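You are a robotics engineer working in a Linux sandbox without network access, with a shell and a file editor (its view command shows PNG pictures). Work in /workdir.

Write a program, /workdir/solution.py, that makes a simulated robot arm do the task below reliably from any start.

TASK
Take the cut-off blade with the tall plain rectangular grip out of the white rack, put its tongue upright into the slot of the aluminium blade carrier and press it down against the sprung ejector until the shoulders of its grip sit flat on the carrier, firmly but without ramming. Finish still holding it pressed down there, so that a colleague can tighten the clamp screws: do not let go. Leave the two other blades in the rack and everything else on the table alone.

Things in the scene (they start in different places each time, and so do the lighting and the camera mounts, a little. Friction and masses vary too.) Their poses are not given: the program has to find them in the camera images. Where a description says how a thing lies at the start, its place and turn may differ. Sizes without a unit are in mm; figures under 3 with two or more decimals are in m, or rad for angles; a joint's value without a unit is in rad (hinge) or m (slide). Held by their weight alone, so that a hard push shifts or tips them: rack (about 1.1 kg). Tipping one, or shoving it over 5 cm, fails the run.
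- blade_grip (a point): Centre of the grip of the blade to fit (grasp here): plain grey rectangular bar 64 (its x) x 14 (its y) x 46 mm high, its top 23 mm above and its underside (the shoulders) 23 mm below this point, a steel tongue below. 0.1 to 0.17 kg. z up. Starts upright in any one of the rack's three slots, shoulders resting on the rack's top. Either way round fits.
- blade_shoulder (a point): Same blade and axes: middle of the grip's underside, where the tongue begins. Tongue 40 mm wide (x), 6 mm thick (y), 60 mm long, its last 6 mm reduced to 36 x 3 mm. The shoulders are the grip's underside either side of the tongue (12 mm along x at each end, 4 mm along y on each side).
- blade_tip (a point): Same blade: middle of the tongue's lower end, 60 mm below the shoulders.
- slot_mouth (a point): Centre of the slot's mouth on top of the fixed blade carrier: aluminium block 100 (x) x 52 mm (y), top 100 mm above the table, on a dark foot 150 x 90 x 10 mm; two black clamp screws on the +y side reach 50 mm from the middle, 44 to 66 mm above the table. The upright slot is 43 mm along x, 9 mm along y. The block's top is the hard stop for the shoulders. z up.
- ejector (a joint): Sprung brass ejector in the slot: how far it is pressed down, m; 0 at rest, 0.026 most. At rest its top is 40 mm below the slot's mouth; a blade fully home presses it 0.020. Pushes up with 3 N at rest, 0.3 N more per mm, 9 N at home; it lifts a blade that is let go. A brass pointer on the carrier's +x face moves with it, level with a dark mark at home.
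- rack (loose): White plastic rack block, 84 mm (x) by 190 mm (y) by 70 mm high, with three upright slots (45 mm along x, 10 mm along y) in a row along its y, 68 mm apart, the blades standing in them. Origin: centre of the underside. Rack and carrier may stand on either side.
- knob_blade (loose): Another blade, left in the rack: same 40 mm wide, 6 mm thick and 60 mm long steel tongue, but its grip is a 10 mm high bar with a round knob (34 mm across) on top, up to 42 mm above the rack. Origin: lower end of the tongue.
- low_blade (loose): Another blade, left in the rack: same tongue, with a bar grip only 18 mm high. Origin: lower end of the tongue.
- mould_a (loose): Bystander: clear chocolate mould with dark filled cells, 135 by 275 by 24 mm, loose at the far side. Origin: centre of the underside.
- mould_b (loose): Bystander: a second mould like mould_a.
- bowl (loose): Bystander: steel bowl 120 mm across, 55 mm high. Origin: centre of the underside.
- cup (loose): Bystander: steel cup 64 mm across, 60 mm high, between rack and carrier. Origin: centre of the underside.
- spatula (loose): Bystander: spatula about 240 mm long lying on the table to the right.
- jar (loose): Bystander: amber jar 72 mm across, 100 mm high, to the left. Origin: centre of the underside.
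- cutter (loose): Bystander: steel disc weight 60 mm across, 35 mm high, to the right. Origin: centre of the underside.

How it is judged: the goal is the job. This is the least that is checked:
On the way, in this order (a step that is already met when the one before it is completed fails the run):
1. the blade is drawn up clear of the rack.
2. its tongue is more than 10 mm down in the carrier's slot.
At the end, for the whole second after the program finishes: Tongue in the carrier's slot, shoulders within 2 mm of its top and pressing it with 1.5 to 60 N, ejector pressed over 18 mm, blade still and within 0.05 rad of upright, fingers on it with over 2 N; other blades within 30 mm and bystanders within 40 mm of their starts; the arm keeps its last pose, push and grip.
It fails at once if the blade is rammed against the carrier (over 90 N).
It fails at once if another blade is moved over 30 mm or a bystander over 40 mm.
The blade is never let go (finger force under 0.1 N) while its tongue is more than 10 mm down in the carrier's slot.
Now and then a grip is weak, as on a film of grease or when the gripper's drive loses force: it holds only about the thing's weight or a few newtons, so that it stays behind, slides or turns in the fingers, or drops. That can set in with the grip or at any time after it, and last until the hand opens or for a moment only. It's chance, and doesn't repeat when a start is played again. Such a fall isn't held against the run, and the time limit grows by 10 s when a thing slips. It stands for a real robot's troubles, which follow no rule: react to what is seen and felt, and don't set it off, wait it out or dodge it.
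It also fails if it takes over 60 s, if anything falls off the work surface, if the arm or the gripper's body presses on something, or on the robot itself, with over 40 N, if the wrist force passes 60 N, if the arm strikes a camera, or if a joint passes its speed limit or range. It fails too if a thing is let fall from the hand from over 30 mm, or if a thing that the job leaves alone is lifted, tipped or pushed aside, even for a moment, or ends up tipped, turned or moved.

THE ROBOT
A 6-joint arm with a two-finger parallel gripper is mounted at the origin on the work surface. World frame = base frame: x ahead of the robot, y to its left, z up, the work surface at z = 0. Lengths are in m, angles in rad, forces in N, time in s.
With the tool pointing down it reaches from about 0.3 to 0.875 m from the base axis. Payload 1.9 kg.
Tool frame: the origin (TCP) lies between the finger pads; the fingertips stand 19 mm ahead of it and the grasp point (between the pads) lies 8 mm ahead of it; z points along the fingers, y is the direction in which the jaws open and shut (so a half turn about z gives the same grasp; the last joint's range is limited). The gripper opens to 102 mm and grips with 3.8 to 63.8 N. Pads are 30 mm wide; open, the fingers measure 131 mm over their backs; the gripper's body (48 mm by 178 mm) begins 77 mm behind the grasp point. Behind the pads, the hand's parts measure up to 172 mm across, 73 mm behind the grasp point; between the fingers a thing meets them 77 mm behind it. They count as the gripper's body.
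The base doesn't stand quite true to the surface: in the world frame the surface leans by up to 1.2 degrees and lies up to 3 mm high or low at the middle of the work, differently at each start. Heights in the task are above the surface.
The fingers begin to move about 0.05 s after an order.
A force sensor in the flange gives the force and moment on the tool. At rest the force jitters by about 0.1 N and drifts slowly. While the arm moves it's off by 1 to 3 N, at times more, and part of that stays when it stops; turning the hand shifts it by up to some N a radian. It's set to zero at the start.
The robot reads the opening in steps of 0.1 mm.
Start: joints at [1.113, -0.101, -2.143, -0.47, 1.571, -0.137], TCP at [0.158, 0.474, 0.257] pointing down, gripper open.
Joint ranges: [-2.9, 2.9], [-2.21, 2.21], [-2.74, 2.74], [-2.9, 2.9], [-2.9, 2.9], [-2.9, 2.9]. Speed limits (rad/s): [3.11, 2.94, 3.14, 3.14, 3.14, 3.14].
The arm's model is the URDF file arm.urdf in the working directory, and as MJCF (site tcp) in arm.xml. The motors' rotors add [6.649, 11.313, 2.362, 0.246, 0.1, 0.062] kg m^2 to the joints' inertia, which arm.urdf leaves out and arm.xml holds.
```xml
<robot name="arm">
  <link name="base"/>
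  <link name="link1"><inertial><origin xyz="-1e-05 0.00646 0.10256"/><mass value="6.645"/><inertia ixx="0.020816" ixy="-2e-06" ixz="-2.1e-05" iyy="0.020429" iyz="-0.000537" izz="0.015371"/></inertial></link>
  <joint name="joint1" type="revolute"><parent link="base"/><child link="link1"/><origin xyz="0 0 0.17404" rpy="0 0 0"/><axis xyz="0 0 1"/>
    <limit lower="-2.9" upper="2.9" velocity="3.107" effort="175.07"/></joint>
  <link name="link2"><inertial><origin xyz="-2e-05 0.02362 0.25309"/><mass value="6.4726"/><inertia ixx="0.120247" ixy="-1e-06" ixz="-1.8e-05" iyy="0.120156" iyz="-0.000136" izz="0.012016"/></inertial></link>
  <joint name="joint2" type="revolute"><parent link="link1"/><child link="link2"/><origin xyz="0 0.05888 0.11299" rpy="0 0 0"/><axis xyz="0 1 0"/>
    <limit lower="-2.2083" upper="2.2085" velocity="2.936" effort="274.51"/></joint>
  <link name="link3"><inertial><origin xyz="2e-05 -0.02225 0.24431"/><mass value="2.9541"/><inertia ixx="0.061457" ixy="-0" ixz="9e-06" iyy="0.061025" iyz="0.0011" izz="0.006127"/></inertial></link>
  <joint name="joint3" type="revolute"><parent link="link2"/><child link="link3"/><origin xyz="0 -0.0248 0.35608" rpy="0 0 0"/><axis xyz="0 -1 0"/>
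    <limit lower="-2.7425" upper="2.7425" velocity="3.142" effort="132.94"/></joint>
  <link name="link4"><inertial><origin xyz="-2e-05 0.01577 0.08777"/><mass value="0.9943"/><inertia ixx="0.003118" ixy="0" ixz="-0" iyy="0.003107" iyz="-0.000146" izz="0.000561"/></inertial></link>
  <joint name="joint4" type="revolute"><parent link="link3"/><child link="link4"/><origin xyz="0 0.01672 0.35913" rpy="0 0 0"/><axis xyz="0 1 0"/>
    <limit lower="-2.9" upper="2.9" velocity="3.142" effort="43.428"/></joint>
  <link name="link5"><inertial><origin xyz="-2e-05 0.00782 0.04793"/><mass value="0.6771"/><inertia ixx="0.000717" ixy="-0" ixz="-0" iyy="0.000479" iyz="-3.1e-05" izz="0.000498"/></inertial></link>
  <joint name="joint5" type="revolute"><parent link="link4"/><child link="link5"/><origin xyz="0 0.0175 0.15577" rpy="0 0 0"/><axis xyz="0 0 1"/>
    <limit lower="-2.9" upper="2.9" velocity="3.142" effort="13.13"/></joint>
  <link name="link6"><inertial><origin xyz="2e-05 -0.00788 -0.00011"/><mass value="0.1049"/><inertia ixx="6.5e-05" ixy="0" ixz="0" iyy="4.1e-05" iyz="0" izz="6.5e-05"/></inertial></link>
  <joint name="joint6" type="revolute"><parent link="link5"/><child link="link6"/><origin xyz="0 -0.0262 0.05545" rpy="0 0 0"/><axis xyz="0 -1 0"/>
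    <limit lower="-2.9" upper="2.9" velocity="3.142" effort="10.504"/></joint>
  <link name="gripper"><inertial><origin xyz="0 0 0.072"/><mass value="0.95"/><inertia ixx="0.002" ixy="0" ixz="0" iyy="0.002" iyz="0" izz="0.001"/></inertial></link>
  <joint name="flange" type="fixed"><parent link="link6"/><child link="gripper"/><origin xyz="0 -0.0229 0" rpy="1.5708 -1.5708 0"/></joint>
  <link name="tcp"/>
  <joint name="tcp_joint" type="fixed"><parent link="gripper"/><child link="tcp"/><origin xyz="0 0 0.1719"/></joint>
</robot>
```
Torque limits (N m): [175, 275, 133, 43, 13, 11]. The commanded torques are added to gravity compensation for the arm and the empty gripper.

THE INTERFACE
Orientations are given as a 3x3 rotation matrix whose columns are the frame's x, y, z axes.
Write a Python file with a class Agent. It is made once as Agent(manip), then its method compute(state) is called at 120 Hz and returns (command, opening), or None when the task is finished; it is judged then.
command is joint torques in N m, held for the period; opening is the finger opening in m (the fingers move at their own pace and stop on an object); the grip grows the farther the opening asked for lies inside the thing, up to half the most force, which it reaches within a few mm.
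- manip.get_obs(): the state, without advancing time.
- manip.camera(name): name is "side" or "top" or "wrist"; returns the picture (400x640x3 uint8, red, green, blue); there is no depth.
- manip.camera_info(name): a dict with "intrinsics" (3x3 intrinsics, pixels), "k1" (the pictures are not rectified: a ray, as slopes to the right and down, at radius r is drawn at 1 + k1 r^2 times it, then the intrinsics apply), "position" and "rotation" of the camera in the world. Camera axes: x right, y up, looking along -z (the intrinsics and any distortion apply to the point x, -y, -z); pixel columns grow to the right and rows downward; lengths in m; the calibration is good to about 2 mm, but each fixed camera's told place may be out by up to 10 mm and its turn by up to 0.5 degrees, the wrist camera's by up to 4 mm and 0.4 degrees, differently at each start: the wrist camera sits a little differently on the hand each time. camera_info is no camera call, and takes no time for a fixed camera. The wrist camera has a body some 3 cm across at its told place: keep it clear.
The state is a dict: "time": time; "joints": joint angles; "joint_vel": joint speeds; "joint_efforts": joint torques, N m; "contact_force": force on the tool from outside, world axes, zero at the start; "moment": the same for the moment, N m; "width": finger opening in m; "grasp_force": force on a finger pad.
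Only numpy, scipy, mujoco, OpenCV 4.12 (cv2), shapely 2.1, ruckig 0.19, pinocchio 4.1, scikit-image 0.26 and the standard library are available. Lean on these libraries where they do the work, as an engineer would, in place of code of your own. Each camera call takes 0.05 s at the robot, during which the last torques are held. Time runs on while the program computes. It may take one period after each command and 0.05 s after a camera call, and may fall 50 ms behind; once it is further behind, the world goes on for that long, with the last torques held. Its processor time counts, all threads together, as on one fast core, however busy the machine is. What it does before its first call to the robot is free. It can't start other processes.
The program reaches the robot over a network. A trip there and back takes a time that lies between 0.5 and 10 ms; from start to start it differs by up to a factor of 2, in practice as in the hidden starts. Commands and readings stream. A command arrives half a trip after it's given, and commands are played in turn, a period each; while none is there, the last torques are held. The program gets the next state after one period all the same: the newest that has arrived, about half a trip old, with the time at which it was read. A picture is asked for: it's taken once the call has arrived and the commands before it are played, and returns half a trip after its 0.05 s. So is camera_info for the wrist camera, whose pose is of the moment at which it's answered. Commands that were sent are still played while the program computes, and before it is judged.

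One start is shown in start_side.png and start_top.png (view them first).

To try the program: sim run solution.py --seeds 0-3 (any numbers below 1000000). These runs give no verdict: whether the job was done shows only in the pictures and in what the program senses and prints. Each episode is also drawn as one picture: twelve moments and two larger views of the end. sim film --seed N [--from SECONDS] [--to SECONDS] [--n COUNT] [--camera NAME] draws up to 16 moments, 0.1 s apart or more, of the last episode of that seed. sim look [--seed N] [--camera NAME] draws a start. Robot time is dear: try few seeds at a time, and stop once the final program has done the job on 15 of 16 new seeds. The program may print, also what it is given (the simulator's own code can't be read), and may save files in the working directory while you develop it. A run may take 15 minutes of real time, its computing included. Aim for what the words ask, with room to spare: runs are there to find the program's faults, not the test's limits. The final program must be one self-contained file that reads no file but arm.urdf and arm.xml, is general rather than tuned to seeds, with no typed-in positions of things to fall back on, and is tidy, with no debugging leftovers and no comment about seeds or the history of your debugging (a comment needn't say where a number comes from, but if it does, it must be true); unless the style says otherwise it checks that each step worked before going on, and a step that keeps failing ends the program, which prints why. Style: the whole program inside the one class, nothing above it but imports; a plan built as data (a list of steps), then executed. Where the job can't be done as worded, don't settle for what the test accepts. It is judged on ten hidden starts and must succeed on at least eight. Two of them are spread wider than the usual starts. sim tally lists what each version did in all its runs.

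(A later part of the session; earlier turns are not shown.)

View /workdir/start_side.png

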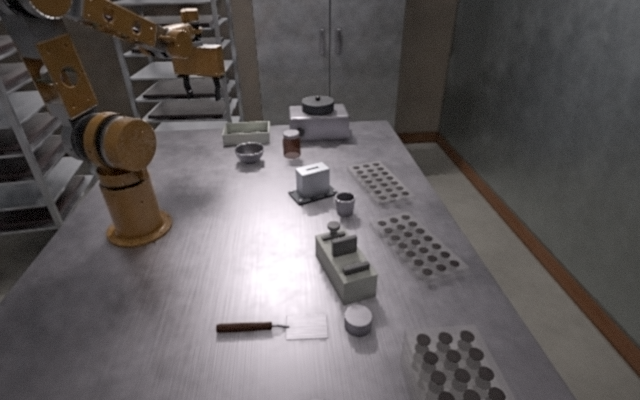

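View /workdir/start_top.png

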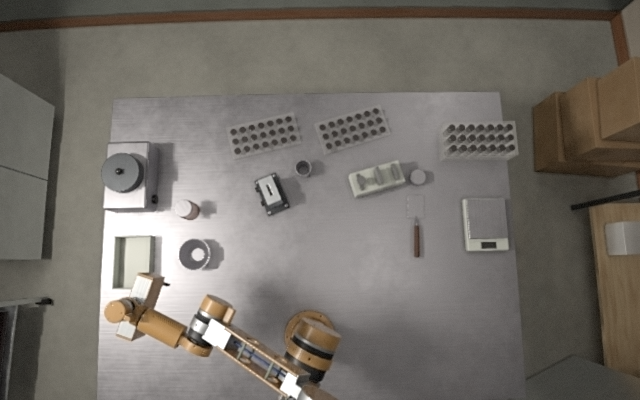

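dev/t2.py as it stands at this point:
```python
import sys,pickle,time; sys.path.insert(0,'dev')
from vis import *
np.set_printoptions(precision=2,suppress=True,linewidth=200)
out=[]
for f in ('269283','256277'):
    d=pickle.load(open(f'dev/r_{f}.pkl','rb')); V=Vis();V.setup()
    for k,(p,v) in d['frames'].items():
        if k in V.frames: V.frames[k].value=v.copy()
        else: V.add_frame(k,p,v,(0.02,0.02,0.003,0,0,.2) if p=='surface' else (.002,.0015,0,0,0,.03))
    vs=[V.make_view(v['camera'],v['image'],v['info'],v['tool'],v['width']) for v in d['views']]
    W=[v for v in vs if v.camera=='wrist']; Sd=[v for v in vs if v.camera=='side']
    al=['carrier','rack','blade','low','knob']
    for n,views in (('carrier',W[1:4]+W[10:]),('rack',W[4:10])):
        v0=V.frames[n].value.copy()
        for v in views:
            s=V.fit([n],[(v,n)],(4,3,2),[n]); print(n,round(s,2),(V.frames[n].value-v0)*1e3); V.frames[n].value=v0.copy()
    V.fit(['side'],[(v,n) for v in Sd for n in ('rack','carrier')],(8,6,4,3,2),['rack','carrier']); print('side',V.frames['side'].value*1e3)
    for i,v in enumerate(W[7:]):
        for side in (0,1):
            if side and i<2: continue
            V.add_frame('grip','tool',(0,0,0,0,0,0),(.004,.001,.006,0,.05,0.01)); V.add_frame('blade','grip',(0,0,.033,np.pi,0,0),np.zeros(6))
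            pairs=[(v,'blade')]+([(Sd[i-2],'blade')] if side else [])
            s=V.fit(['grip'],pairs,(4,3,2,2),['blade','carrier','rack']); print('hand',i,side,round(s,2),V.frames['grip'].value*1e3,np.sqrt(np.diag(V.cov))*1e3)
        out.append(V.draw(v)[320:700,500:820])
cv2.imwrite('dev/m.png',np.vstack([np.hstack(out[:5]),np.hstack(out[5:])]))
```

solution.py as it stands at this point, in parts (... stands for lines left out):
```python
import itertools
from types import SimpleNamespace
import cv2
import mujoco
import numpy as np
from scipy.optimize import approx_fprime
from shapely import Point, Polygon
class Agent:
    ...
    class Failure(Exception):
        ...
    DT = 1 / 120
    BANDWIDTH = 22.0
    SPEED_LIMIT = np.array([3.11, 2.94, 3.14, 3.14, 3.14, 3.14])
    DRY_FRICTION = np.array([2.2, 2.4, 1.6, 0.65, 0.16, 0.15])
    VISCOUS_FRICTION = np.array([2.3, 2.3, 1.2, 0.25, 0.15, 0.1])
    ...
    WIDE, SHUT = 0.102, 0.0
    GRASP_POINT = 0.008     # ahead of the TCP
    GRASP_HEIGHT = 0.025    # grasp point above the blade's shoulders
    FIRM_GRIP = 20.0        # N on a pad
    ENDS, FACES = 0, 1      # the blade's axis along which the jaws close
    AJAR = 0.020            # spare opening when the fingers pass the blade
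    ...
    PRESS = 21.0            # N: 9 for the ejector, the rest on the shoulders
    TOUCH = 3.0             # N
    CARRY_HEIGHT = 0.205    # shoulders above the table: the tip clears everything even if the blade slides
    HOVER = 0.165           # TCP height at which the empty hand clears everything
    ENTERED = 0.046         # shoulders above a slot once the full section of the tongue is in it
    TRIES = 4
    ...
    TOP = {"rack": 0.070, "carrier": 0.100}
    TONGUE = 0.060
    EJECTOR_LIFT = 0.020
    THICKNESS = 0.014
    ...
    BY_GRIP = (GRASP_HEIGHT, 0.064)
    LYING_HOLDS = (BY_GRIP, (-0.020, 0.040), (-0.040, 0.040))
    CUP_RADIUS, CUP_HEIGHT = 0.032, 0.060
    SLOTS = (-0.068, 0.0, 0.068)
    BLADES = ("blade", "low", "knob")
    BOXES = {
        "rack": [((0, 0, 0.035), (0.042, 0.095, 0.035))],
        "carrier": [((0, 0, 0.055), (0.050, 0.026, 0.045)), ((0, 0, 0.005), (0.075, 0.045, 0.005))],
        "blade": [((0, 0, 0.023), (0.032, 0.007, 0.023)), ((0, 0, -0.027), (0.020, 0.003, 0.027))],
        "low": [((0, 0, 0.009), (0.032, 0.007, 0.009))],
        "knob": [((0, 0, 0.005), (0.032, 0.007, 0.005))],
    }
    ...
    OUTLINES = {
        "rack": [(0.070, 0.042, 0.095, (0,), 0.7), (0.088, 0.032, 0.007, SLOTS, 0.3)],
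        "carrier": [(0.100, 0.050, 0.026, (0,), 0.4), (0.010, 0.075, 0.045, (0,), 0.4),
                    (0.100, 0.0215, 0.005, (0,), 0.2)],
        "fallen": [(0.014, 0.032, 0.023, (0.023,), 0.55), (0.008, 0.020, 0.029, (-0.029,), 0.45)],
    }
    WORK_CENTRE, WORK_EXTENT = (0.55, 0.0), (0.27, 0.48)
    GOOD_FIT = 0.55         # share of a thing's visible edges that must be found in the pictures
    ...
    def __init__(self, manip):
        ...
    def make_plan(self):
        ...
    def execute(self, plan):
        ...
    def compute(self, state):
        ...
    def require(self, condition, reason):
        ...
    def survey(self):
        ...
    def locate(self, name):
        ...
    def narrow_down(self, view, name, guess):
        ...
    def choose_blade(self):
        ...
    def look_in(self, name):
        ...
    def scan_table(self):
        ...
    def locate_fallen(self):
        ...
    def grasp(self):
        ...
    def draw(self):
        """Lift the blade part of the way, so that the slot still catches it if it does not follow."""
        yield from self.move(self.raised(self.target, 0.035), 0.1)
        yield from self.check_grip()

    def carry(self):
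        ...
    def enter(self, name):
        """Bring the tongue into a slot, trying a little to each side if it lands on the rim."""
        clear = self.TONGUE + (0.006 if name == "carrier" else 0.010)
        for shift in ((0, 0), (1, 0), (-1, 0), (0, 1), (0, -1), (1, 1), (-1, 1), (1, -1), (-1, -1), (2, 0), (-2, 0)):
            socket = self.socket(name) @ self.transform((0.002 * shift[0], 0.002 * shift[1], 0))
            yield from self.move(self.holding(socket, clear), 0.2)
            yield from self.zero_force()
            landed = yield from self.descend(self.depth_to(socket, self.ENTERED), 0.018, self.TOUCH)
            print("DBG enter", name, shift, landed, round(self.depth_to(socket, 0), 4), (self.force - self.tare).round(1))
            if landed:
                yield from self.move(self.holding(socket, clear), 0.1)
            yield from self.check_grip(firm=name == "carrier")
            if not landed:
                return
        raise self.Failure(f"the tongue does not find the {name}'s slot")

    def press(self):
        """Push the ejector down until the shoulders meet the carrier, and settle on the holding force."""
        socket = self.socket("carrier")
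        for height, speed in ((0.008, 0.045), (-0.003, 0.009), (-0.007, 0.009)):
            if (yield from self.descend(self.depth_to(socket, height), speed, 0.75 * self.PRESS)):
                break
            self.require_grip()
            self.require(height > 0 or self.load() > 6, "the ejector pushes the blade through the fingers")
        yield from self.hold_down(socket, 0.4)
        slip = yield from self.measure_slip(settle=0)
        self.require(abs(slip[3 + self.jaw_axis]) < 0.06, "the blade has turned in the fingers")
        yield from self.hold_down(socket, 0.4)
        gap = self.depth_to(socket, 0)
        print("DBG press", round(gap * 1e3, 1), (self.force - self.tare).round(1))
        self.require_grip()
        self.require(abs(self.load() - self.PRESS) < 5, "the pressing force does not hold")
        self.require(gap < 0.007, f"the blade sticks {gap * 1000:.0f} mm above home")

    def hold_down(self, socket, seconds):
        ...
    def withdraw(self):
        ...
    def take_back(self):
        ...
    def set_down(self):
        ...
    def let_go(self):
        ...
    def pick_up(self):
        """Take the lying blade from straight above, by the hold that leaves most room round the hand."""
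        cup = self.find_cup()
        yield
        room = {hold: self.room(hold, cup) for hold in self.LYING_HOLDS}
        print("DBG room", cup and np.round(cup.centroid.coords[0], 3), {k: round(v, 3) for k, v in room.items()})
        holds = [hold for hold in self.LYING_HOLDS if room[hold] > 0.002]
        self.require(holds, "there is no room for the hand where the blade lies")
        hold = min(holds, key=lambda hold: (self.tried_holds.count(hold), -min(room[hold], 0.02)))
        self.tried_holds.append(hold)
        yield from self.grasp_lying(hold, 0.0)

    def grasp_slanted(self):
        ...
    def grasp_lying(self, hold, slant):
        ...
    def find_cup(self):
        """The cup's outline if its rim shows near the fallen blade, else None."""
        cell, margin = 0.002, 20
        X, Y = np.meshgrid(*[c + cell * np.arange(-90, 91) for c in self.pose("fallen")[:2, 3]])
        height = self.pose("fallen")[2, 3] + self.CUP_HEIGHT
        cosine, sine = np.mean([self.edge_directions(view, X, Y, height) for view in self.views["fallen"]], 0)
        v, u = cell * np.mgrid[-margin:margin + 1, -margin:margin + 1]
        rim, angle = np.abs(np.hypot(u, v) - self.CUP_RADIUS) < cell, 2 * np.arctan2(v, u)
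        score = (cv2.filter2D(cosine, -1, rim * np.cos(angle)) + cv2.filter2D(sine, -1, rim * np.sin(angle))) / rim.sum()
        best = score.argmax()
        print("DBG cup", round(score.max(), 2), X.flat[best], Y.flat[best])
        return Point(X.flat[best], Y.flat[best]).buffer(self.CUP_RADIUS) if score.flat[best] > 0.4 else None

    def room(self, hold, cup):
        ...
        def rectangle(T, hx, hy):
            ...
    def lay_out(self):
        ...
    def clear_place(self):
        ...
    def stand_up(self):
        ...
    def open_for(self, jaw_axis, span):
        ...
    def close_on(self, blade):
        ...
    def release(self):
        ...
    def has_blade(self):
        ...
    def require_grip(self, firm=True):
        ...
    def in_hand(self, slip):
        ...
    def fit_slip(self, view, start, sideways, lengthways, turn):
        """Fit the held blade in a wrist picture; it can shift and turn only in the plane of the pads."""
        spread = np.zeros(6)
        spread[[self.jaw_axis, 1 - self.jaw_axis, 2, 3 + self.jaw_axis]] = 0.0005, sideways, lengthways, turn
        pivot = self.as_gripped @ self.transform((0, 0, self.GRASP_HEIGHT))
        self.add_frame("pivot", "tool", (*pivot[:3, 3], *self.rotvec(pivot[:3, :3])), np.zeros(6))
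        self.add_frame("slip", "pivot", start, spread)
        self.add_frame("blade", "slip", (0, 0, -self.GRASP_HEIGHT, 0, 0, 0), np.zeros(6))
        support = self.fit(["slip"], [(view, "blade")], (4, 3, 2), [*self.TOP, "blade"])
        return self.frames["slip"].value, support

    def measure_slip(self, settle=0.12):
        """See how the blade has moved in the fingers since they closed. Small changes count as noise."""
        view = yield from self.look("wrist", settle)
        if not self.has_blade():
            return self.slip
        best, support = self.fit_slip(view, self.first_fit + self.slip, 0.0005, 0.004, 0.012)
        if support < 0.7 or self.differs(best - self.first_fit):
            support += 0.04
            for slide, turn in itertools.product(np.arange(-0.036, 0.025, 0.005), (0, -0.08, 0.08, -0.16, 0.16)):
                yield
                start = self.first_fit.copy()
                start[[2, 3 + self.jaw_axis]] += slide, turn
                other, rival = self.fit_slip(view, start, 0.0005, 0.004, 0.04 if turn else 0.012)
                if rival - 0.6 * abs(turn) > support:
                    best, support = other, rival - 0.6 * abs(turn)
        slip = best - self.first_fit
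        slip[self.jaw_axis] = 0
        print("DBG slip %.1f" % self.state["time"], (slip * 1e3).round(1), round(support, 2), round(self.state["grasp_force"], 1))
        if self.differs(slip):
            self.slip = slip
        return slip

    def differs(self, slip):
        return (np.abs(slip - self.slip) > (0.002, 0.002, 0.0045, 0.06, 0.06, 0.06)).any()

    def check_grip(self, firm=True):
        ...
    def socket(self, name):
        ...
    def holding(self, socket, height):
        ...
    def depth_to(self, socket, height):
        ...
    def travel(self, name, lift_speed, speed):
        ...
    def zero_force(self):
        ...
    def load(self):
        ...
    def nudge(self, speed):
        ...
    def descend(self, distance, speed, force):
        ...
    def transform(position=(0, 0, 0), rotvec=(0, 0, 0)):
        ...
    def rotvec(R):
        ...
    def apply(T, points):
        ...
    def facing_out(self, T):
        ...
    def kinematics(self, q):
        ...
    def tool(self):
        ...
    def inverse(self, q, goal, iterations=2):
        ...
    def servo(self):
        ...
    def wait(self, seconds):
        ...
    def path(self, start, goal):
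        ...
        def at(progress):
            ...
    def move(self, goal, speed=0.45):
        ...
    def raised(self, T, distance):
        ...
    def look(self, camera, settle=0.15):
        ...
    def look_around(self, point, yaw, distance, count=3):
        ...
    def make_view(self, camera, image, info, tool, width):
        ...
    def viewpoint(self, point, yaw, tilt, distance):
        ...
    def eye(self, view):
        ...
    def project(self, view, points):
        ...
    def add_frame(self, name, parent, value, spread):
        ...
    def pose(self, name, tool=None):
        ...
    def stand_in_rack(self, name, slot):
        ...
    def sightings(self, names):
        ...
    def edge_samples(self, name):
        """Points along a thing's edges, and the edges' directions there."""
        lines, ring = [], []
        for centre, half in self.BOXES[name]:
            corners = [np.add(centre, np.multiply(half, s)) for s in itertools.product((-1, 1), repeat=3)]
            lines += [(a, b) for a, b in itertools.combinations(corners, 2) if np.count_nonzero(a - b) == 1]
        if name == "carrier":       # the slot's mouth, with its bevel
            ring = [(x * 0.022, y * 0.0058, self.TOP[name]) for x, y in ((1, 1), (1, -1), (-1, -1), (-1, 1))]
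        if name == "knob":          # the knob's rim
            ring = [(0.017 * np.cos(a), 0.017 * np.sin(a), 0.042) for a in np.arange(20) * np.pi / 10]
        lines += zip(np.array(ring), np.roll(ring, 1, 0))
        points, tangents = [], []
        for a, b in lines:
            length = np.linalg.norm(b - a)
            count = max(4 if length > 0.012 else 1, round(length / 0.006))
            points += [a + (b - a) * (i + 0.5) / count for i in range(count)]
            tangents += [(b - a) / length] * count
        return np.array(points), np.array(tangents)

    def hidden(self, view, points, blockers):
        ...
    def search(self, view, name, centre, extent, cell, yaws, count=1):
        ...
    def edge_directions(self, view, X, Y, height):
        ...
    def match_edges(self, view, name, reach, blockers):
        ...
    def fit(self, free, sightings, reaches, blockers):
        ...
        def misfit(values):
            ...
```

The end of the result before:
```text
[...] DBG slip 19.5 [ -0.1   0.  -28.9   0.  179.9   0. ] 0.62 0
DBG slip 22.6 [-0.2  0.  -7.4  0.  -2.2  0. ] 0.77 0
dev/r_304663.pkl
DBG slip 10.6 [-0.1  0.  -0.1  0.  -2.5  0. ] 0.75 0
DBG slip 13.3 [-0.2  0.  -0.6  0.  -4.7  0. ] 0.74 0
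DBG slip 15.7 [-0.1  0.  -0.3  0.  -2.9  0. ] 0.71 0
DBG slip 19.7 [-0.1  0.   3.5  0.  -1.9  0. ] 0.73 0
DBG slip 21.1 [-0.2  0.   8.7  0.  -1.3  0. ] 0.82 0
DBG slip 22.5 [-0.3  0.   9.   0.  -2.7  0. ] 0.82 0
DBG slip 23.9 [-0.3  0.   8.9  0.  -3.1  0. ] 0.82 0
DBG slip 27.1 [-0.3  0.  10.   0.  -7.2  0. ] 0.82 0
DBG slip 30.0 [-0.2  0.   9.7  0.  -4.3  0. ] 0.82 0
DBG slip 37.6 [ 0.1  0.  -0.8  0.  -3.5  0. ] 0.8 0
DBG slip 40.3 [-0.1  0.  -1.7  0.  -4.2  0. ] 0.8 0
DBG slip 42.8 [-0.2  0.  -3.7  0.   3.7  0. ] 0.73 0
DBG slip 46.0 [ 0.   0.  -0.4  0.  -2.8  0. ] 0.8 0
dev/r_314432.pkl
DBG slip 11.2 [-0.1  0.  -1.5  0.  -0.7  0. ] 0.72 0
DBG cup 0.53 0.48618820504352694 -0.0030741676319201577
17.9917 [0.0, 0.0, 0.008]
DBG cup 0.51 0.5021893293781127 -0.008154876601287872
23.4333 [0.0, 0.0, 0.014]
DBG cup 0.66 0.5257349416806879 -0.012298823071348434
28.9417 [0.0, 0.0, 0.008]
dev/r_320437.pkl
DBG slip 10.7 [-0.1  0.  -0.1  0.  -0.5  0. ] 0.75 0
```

```bash
cd /workdir; python - <<'E'
import pickle,numpy as np,cv2
rows=[]
for f in ('295918','304663','259027','174372'):
    d=pickle.load(open(f'dev/r_{f}.pkl','rb')); ims=[]
    for v in d['views']:
        if v['camera']=='wrist' and .013<v['width']<.0145:
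            im=v['image'][160:290,305:380,::-1].astype(float); im=(im/np.percentile(im,97)*230).clip(0,255).astype(np.uint8)
            im=cv2.resize(im,None,fx=3,fy=3,interpolation=cv2.INTER_CUBIC); cv2.putText(im,'%.1f'%v['t'],(5,380),0,.7,(0,255,255),2); ims.append(im)
    ims=(ims+[ims[0]*0]*8)[:8]; rows.append(np.hstack(ims))
cv2.imwrite('dev/m.png',np.vstack(rows))
E
```

View /workdir/dev/m.png

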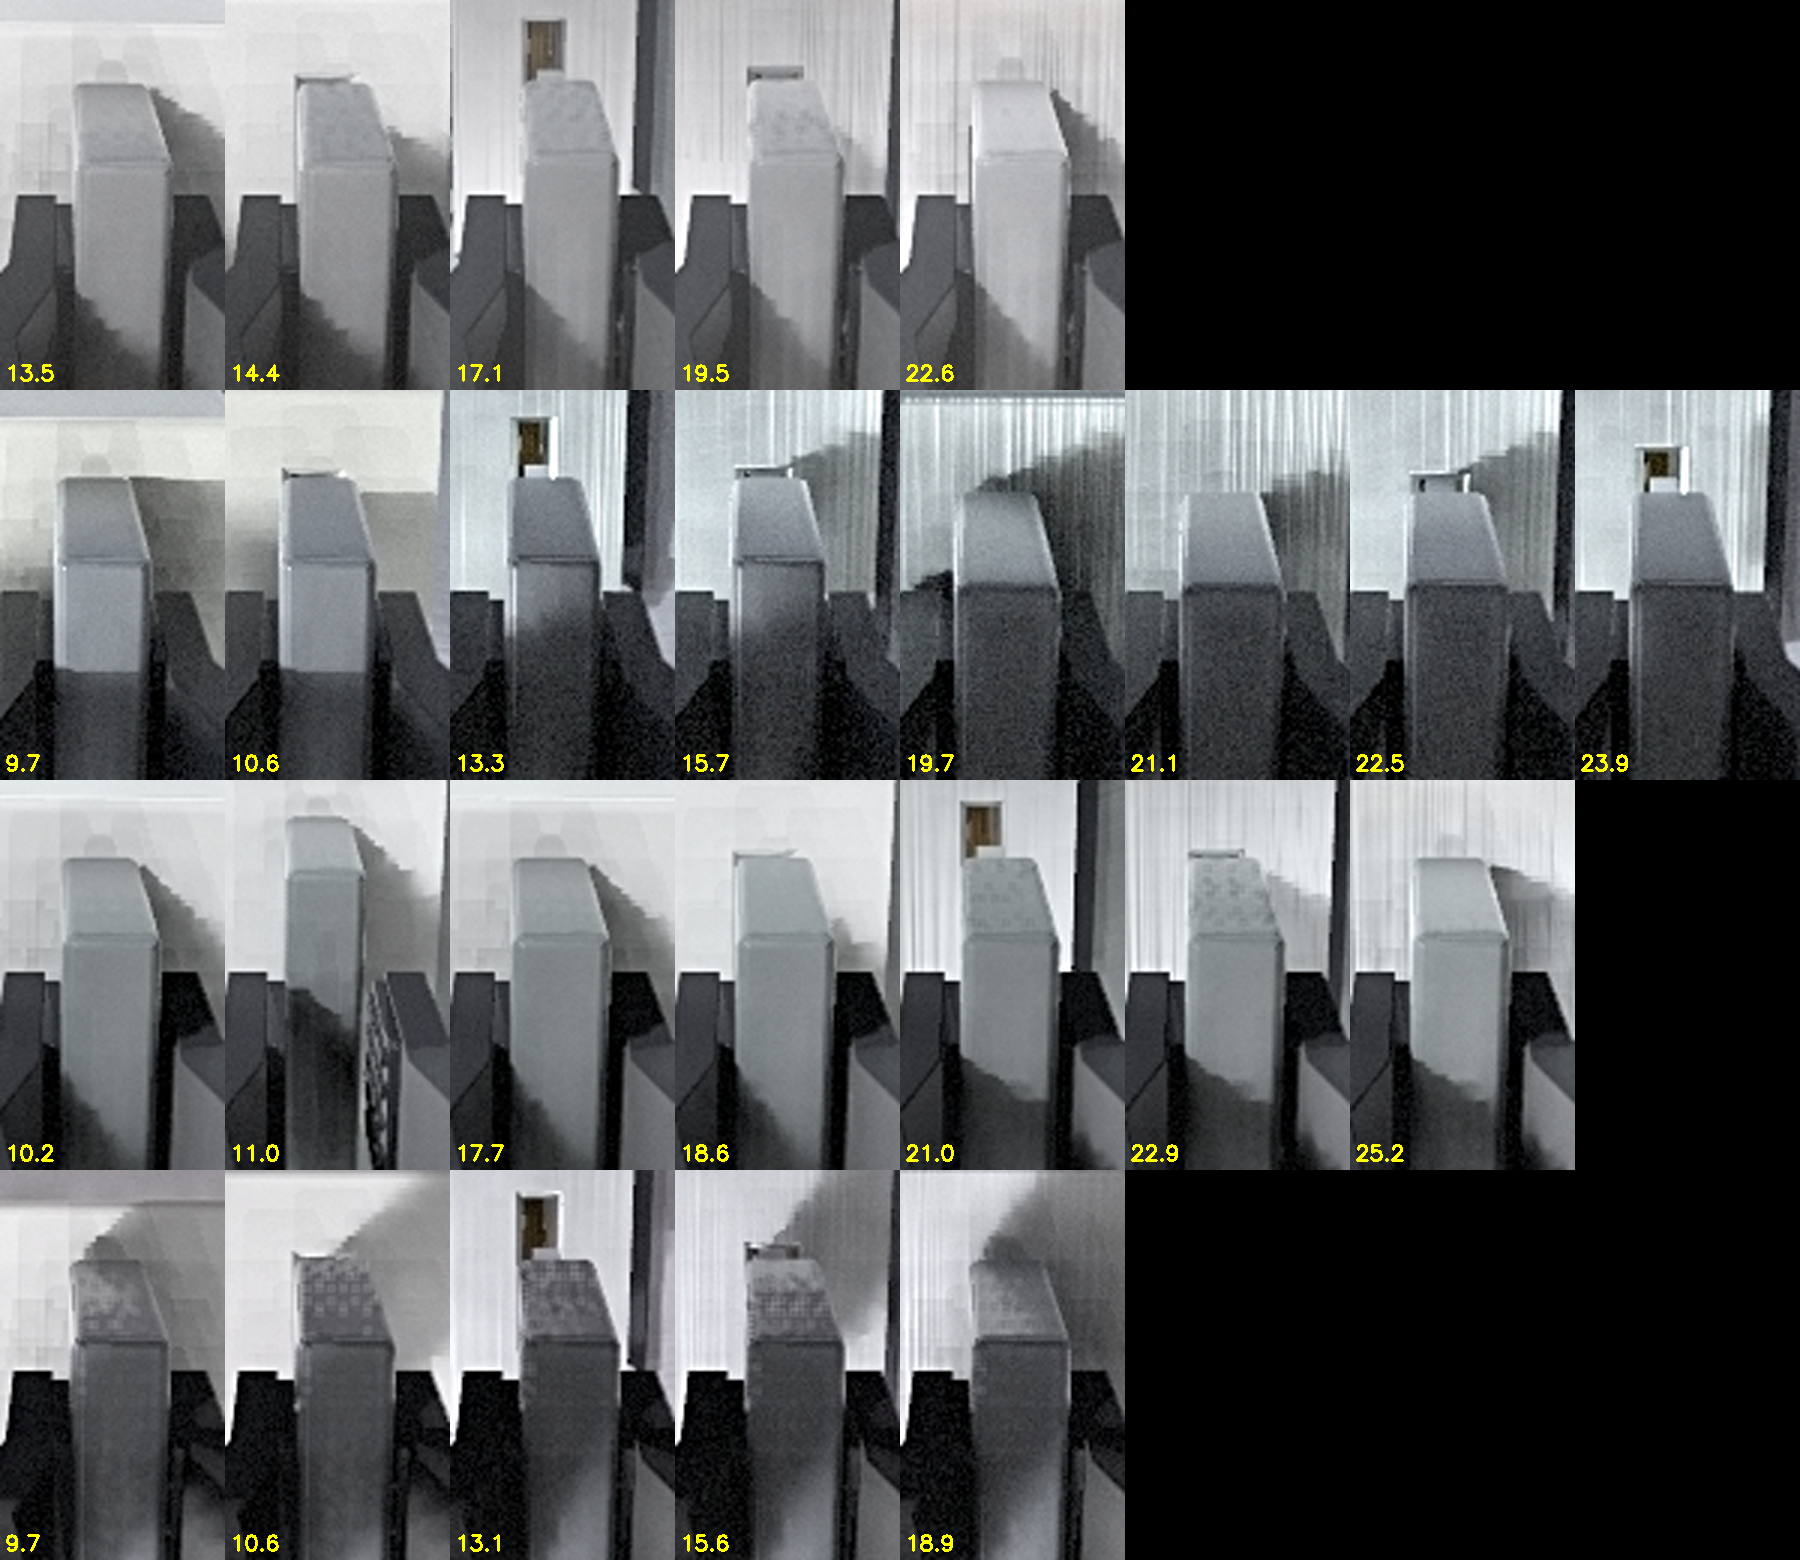

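```bash
cd /workdir; python - <<'E'
s=open('solution.py').read()
def rep(a,b):
    global s
    assert s.count(a)==1,(s.count(a),a)
    s=s.replace(a,b)
def between(a,b,new):
    global s
    i=s.index(a); j=s.index(b,i); s=s[:i]+new+s[j:]
rep('self.raised(self.target, 0.035), 0.1','self.raised(self.target, 0.024), 0.1')
rep('clear = self.TONGUE + (0.006 if name == "carrier" else 0.010)','clear = self.TONGUE + 0.009')
rep('''            yield from self.check_grip(firm=name == "carrier")
''','''            # A weak grip gives way on the rim without a felt landing; only the camera shows that.
            if landed or name == "rack":
                yield from self.check_grip(firm=False)
            self.require_grip(firm=name == "carrier")
''')
between('''        for height, speed in ((0.008, 0.045)''','''        yield from self.hold_down(socket, 0.4)
        slip''','''        yield from self.descend(self.depth_to(socket, 0.025), 0.045, 1.5 * self.TOUCH)
        yield from self.descend(self.depth_to(socket, 0.009), 0.030, 2.5 * self.TOUCH)
        self.require_grip()
        if not (yield from self.descend(self.depth_to(socket, -0.003), 0.009, 0.7 * self.PRESS)):
            self.require(self.load() > 6, "the ejector pushes the blade through the fingers")
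            yield from self.descend(0.004, 0.009, 0.7 * self.PRESS)
''')
rep('gap < 0.007','gap < 0.008')
rep('''        support = self.fit(["slip"], [(view, "blade")], (4, 3, 2), [*self.TOP, "blade"])
''','''        blockers = ["blade"] if self.jaw_axis == self.FACES else ["blade", "carrier"]
        support = self.fit(["slip"], [(view, "blade")], (3, 2, 2), blockers)
''')
rep('(0.002, 0.002, 0.0045, 0.06','(0.002, 0.002, 0.006, 0.06')
rep('max(4 if length > 0.012','max(6 if length > 0.012')
rep('''        if support < 0.7 or self.differs(best - self.first_fit):
            support += 0.04
''','''        if support < 0.72 or self.differs(best - self.first_fit):
            print("DBG first", ((best-self.first_fit) * 1e3).round(1), round(support, 2))
            support += 0.07
''')
rep('''        best = score.argmax()
''','''        grip = self.apply(self.pose("fallen"), np.array([0, self.GRASP_HEIGHT, 0]))
        score[np.hypot(X - grip[0], Y - grip[1]) < 0.042] = 0
        best = score.argmax()
''')
rep('room[hold] > 0.002','room[hold] > 0')
open('solution.py','w').write(s)
E
python dev/t5.py 1
```

```text
dev/r_174371.pkl
DBG slip 10.5 [-0.1  0.  -0.   0.  -2.1  0. ] 0.84 0
DBG slip 13.1 [-0.   0.  -1.5  0.   6.2  0. ] 0.85 0
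DBG slip 15.6 [-0.1  0.  -1.2  0.   6.6  0. ] 0.82 0
DBG slip 19.1 [ 0.   0.  -1.   0.   6.6  0. ] 0.8 0
dev/r_174372.pkl
DBG first [ 0.   0.  -0.6  0.  -2.9  0. ] 0.66
DBG slip 10.6 [ 0.   0.  -0.6  0.  -2.9  0. ] 0.73 0
DBG slip 13.1 [-0.2  0.  -0.5  0.   0.7  0. ] 0.8 0
DBG slip 15.6 [-0.1  0.  -0.7  0.  -0.6  0. ] 0.74 0
DBG slip 18.9 [-0.2  0.  -0.7  0.   1.3  0. ] 0.77 0
dev/r_174379.pkl
DBG slip 11.6 [ 0.   0.  -0.4  0.  -3.5  0. ] 0.86 0
DBG slip 14.4 [-0.1  0.  -0.7  0.   0.3  0. ] 0.81 0
DBG slip 16.9 [-0.   0.  -0.6  0.   0.6  0. ] 0.75 0
DBG slip 20.4 [-0.   0.  -0.5  0.   2.5  0. ] 0.84 0
dev/r_174386.pkl
DBG first [-0.1  0.1  0.2  0.  -2.6  0. ] 0.68
DBG slip 11.3 [-0.1  0.   0.2  0.  -2.6  0. ] 0.75 0
DBG slip 14.2 [-0.   0.  -1.   0.   0.7  0. ] 0.74 0
DBG slip 16.7 [ 0.1  0.   0.   0.  -1.1  0. ] 0.74 0
DBG slip 20.0 [0.1 0.  0.1 0.  0.6 0. ] 0.85 0
dev/r_254526.pkl
DBG slip 10.2 [ 0.1  0.   0.2  0.  -0.1  0. ] 0.75 0
DBG cup 0.35 0.3897354947096842 0.18536344385056647
18.4583 [0.002, 0.0, 0.0]
DBG cup 0.37 0.5670504575880321 -0.15436753604812398
30.6917 [0.026, 0.03, 0.033]
dev/r_256277.pkl
DBG slip 12.1 [-0.1  0.  -0.7  0.   5.8  0. ] 0.82 0
DBG slip 14.1 [-0.1  0.   0.8  0.  -5.5  0. ] 0.73 0
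DBG slip 19.3 [ 0.   0.   1.   0.  -2.5  0. ] 0.86 0
dev/r_259027.pkl
DBG first [-0.1 -0.1  1.5  0.   0.6  0. ] 0.54
DBG slip 11.0 [ -0.2   0.  -38.2   0.    2.8   0. ] 0.78 0
DBG first [ 0.1 -0.1 -2.1  0.   3.3  0. ] 0.71
DBG slip 18.6 [ 0.1  0.  -2.1  0.   3.3  0. ] 0.78 0
DBG slip 21.0 [-0.1  0.  -1.6  0.   9.1  0. ] 0.83 0
DBG first [-0.1 -0.2 -1.2  0.   5.3  0. ] 0.71
DBG slip 22.9 [-0.1  0.  -1.2  0.   5.3  0. ] 0.78 0
DBG slip 25.2 [-0.   0.  -1.3  0.   9.   0. ] 0.83 0
dev/r_269283.pkl
DBG slip 11.6 [-0.1  0.  -0.3  0.  -5.4  0. ] 0.79 0
DBG slip 13.8 [-0.   0.  -0.8  0.  -1.6  0. ] 0.84 0
DBG slip 19.1 [-0.   0.  -0.7  0.   1.6  0. ] 0.83 0
dev/r_295918.pkl
DBG slip 14.4 [-0.1  0.  -0.4  0.   4.8  0. ] 0.73 0
DBG first [-0.1 -0.1 -2.1  0.  -2.7  0. ] 0.6
DBG slip 17.1 [-0.1  0.  -2.1  0.  -2.7  0. ] 0.67 0
DBG first [ 0.1 -0.1 -2.5  0.  -1.7  0. ] 0.56
DBG slip 19.5 [ 0.1  0.  -2.5  0.  -1.7  0. ] 0.63 0
DBG first [-0.1  0.1 -2.6  0.   0.9  0. ] 0.69
DBG slip 22.6 [-0.1  0.  -2.6  0.   0.9  0. ] 0.76 0
dev/r_304663.pkl
DBG slip 10.6 [-0.1  0.  -0.5  0.   2.2  0. ] 0.75 0
DBG slip 13.3 [-0.2  0.  -0.5  0.  -5.3  0. ] 0.75 0
DBG slip 15.7 [-0.1  0.  -0.3  0.  -4.6  0. ] 0.72 0
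DBG first [ 0.1  0.  -0.1  0.  -0.2  0. ] 0.68
DBG slip 19.7 [ 0.   0.  10.1  0.  -3.   0. ] 0.8 0
DBG slip 21.1 [-0.   0.   9.7  0.  -0.4  0. ] 0.76 0
DBG slip 22.5 [-0.   0.   9.7  0.  -3.9  0. ] 0.82 0
DBG slip 23.9 [-0.1  0.   9.7  0.  -2.7  0. ] 0.82 0
DBG slip 27.1 [ -0.1   0.   10.9   0.  -10.    0. ] 0.82 0
DBG slip 30.0 [  0.    0.   11.1   0.  -11.1   0. ] 0.83 0
DBG slip 37.6 [-0.   0.  -0.5  0.  -0.3  0. ] 0.78 0
DBG slip 40.3 [-0.2  0.  -0.6  0.  -3.9  0. ] 0.79 0
DBG slip 42.8 [-0.1  0.   0.   0.  -4.7  0. ] 0.73 0
DBG slip 46.0 [-0.1  0.   0.5  0.  -4.5  0. ] 0.79 0
dev/r_314432.pkl
DBG first [-0.2  0.1 -0.6  0.   2.1  0. ] 0.71
DBG slip 11.2 [-0.2  0.  -0.6  0.   2.1  0. ] 0.78 0
DBG cup 0.53 0.48618820504352694 -0.0030741676319201577
17.9917 [0.0, 0.0, 0.008]
DBG cup 0.51 0.5021893293781127 -0.008154876601287872
23.4333 [0.0, 0.0, 0.014]
DBG cup 0.66 0.5257349416806879 -0.012298823071348434
28.9417 [0.0, 0.0, 0.008]
dev/r_320437.pkl
DBG slip 10.7 [-0.   0.  -1.   0.  -4.9  0. ] 0.72 0
```

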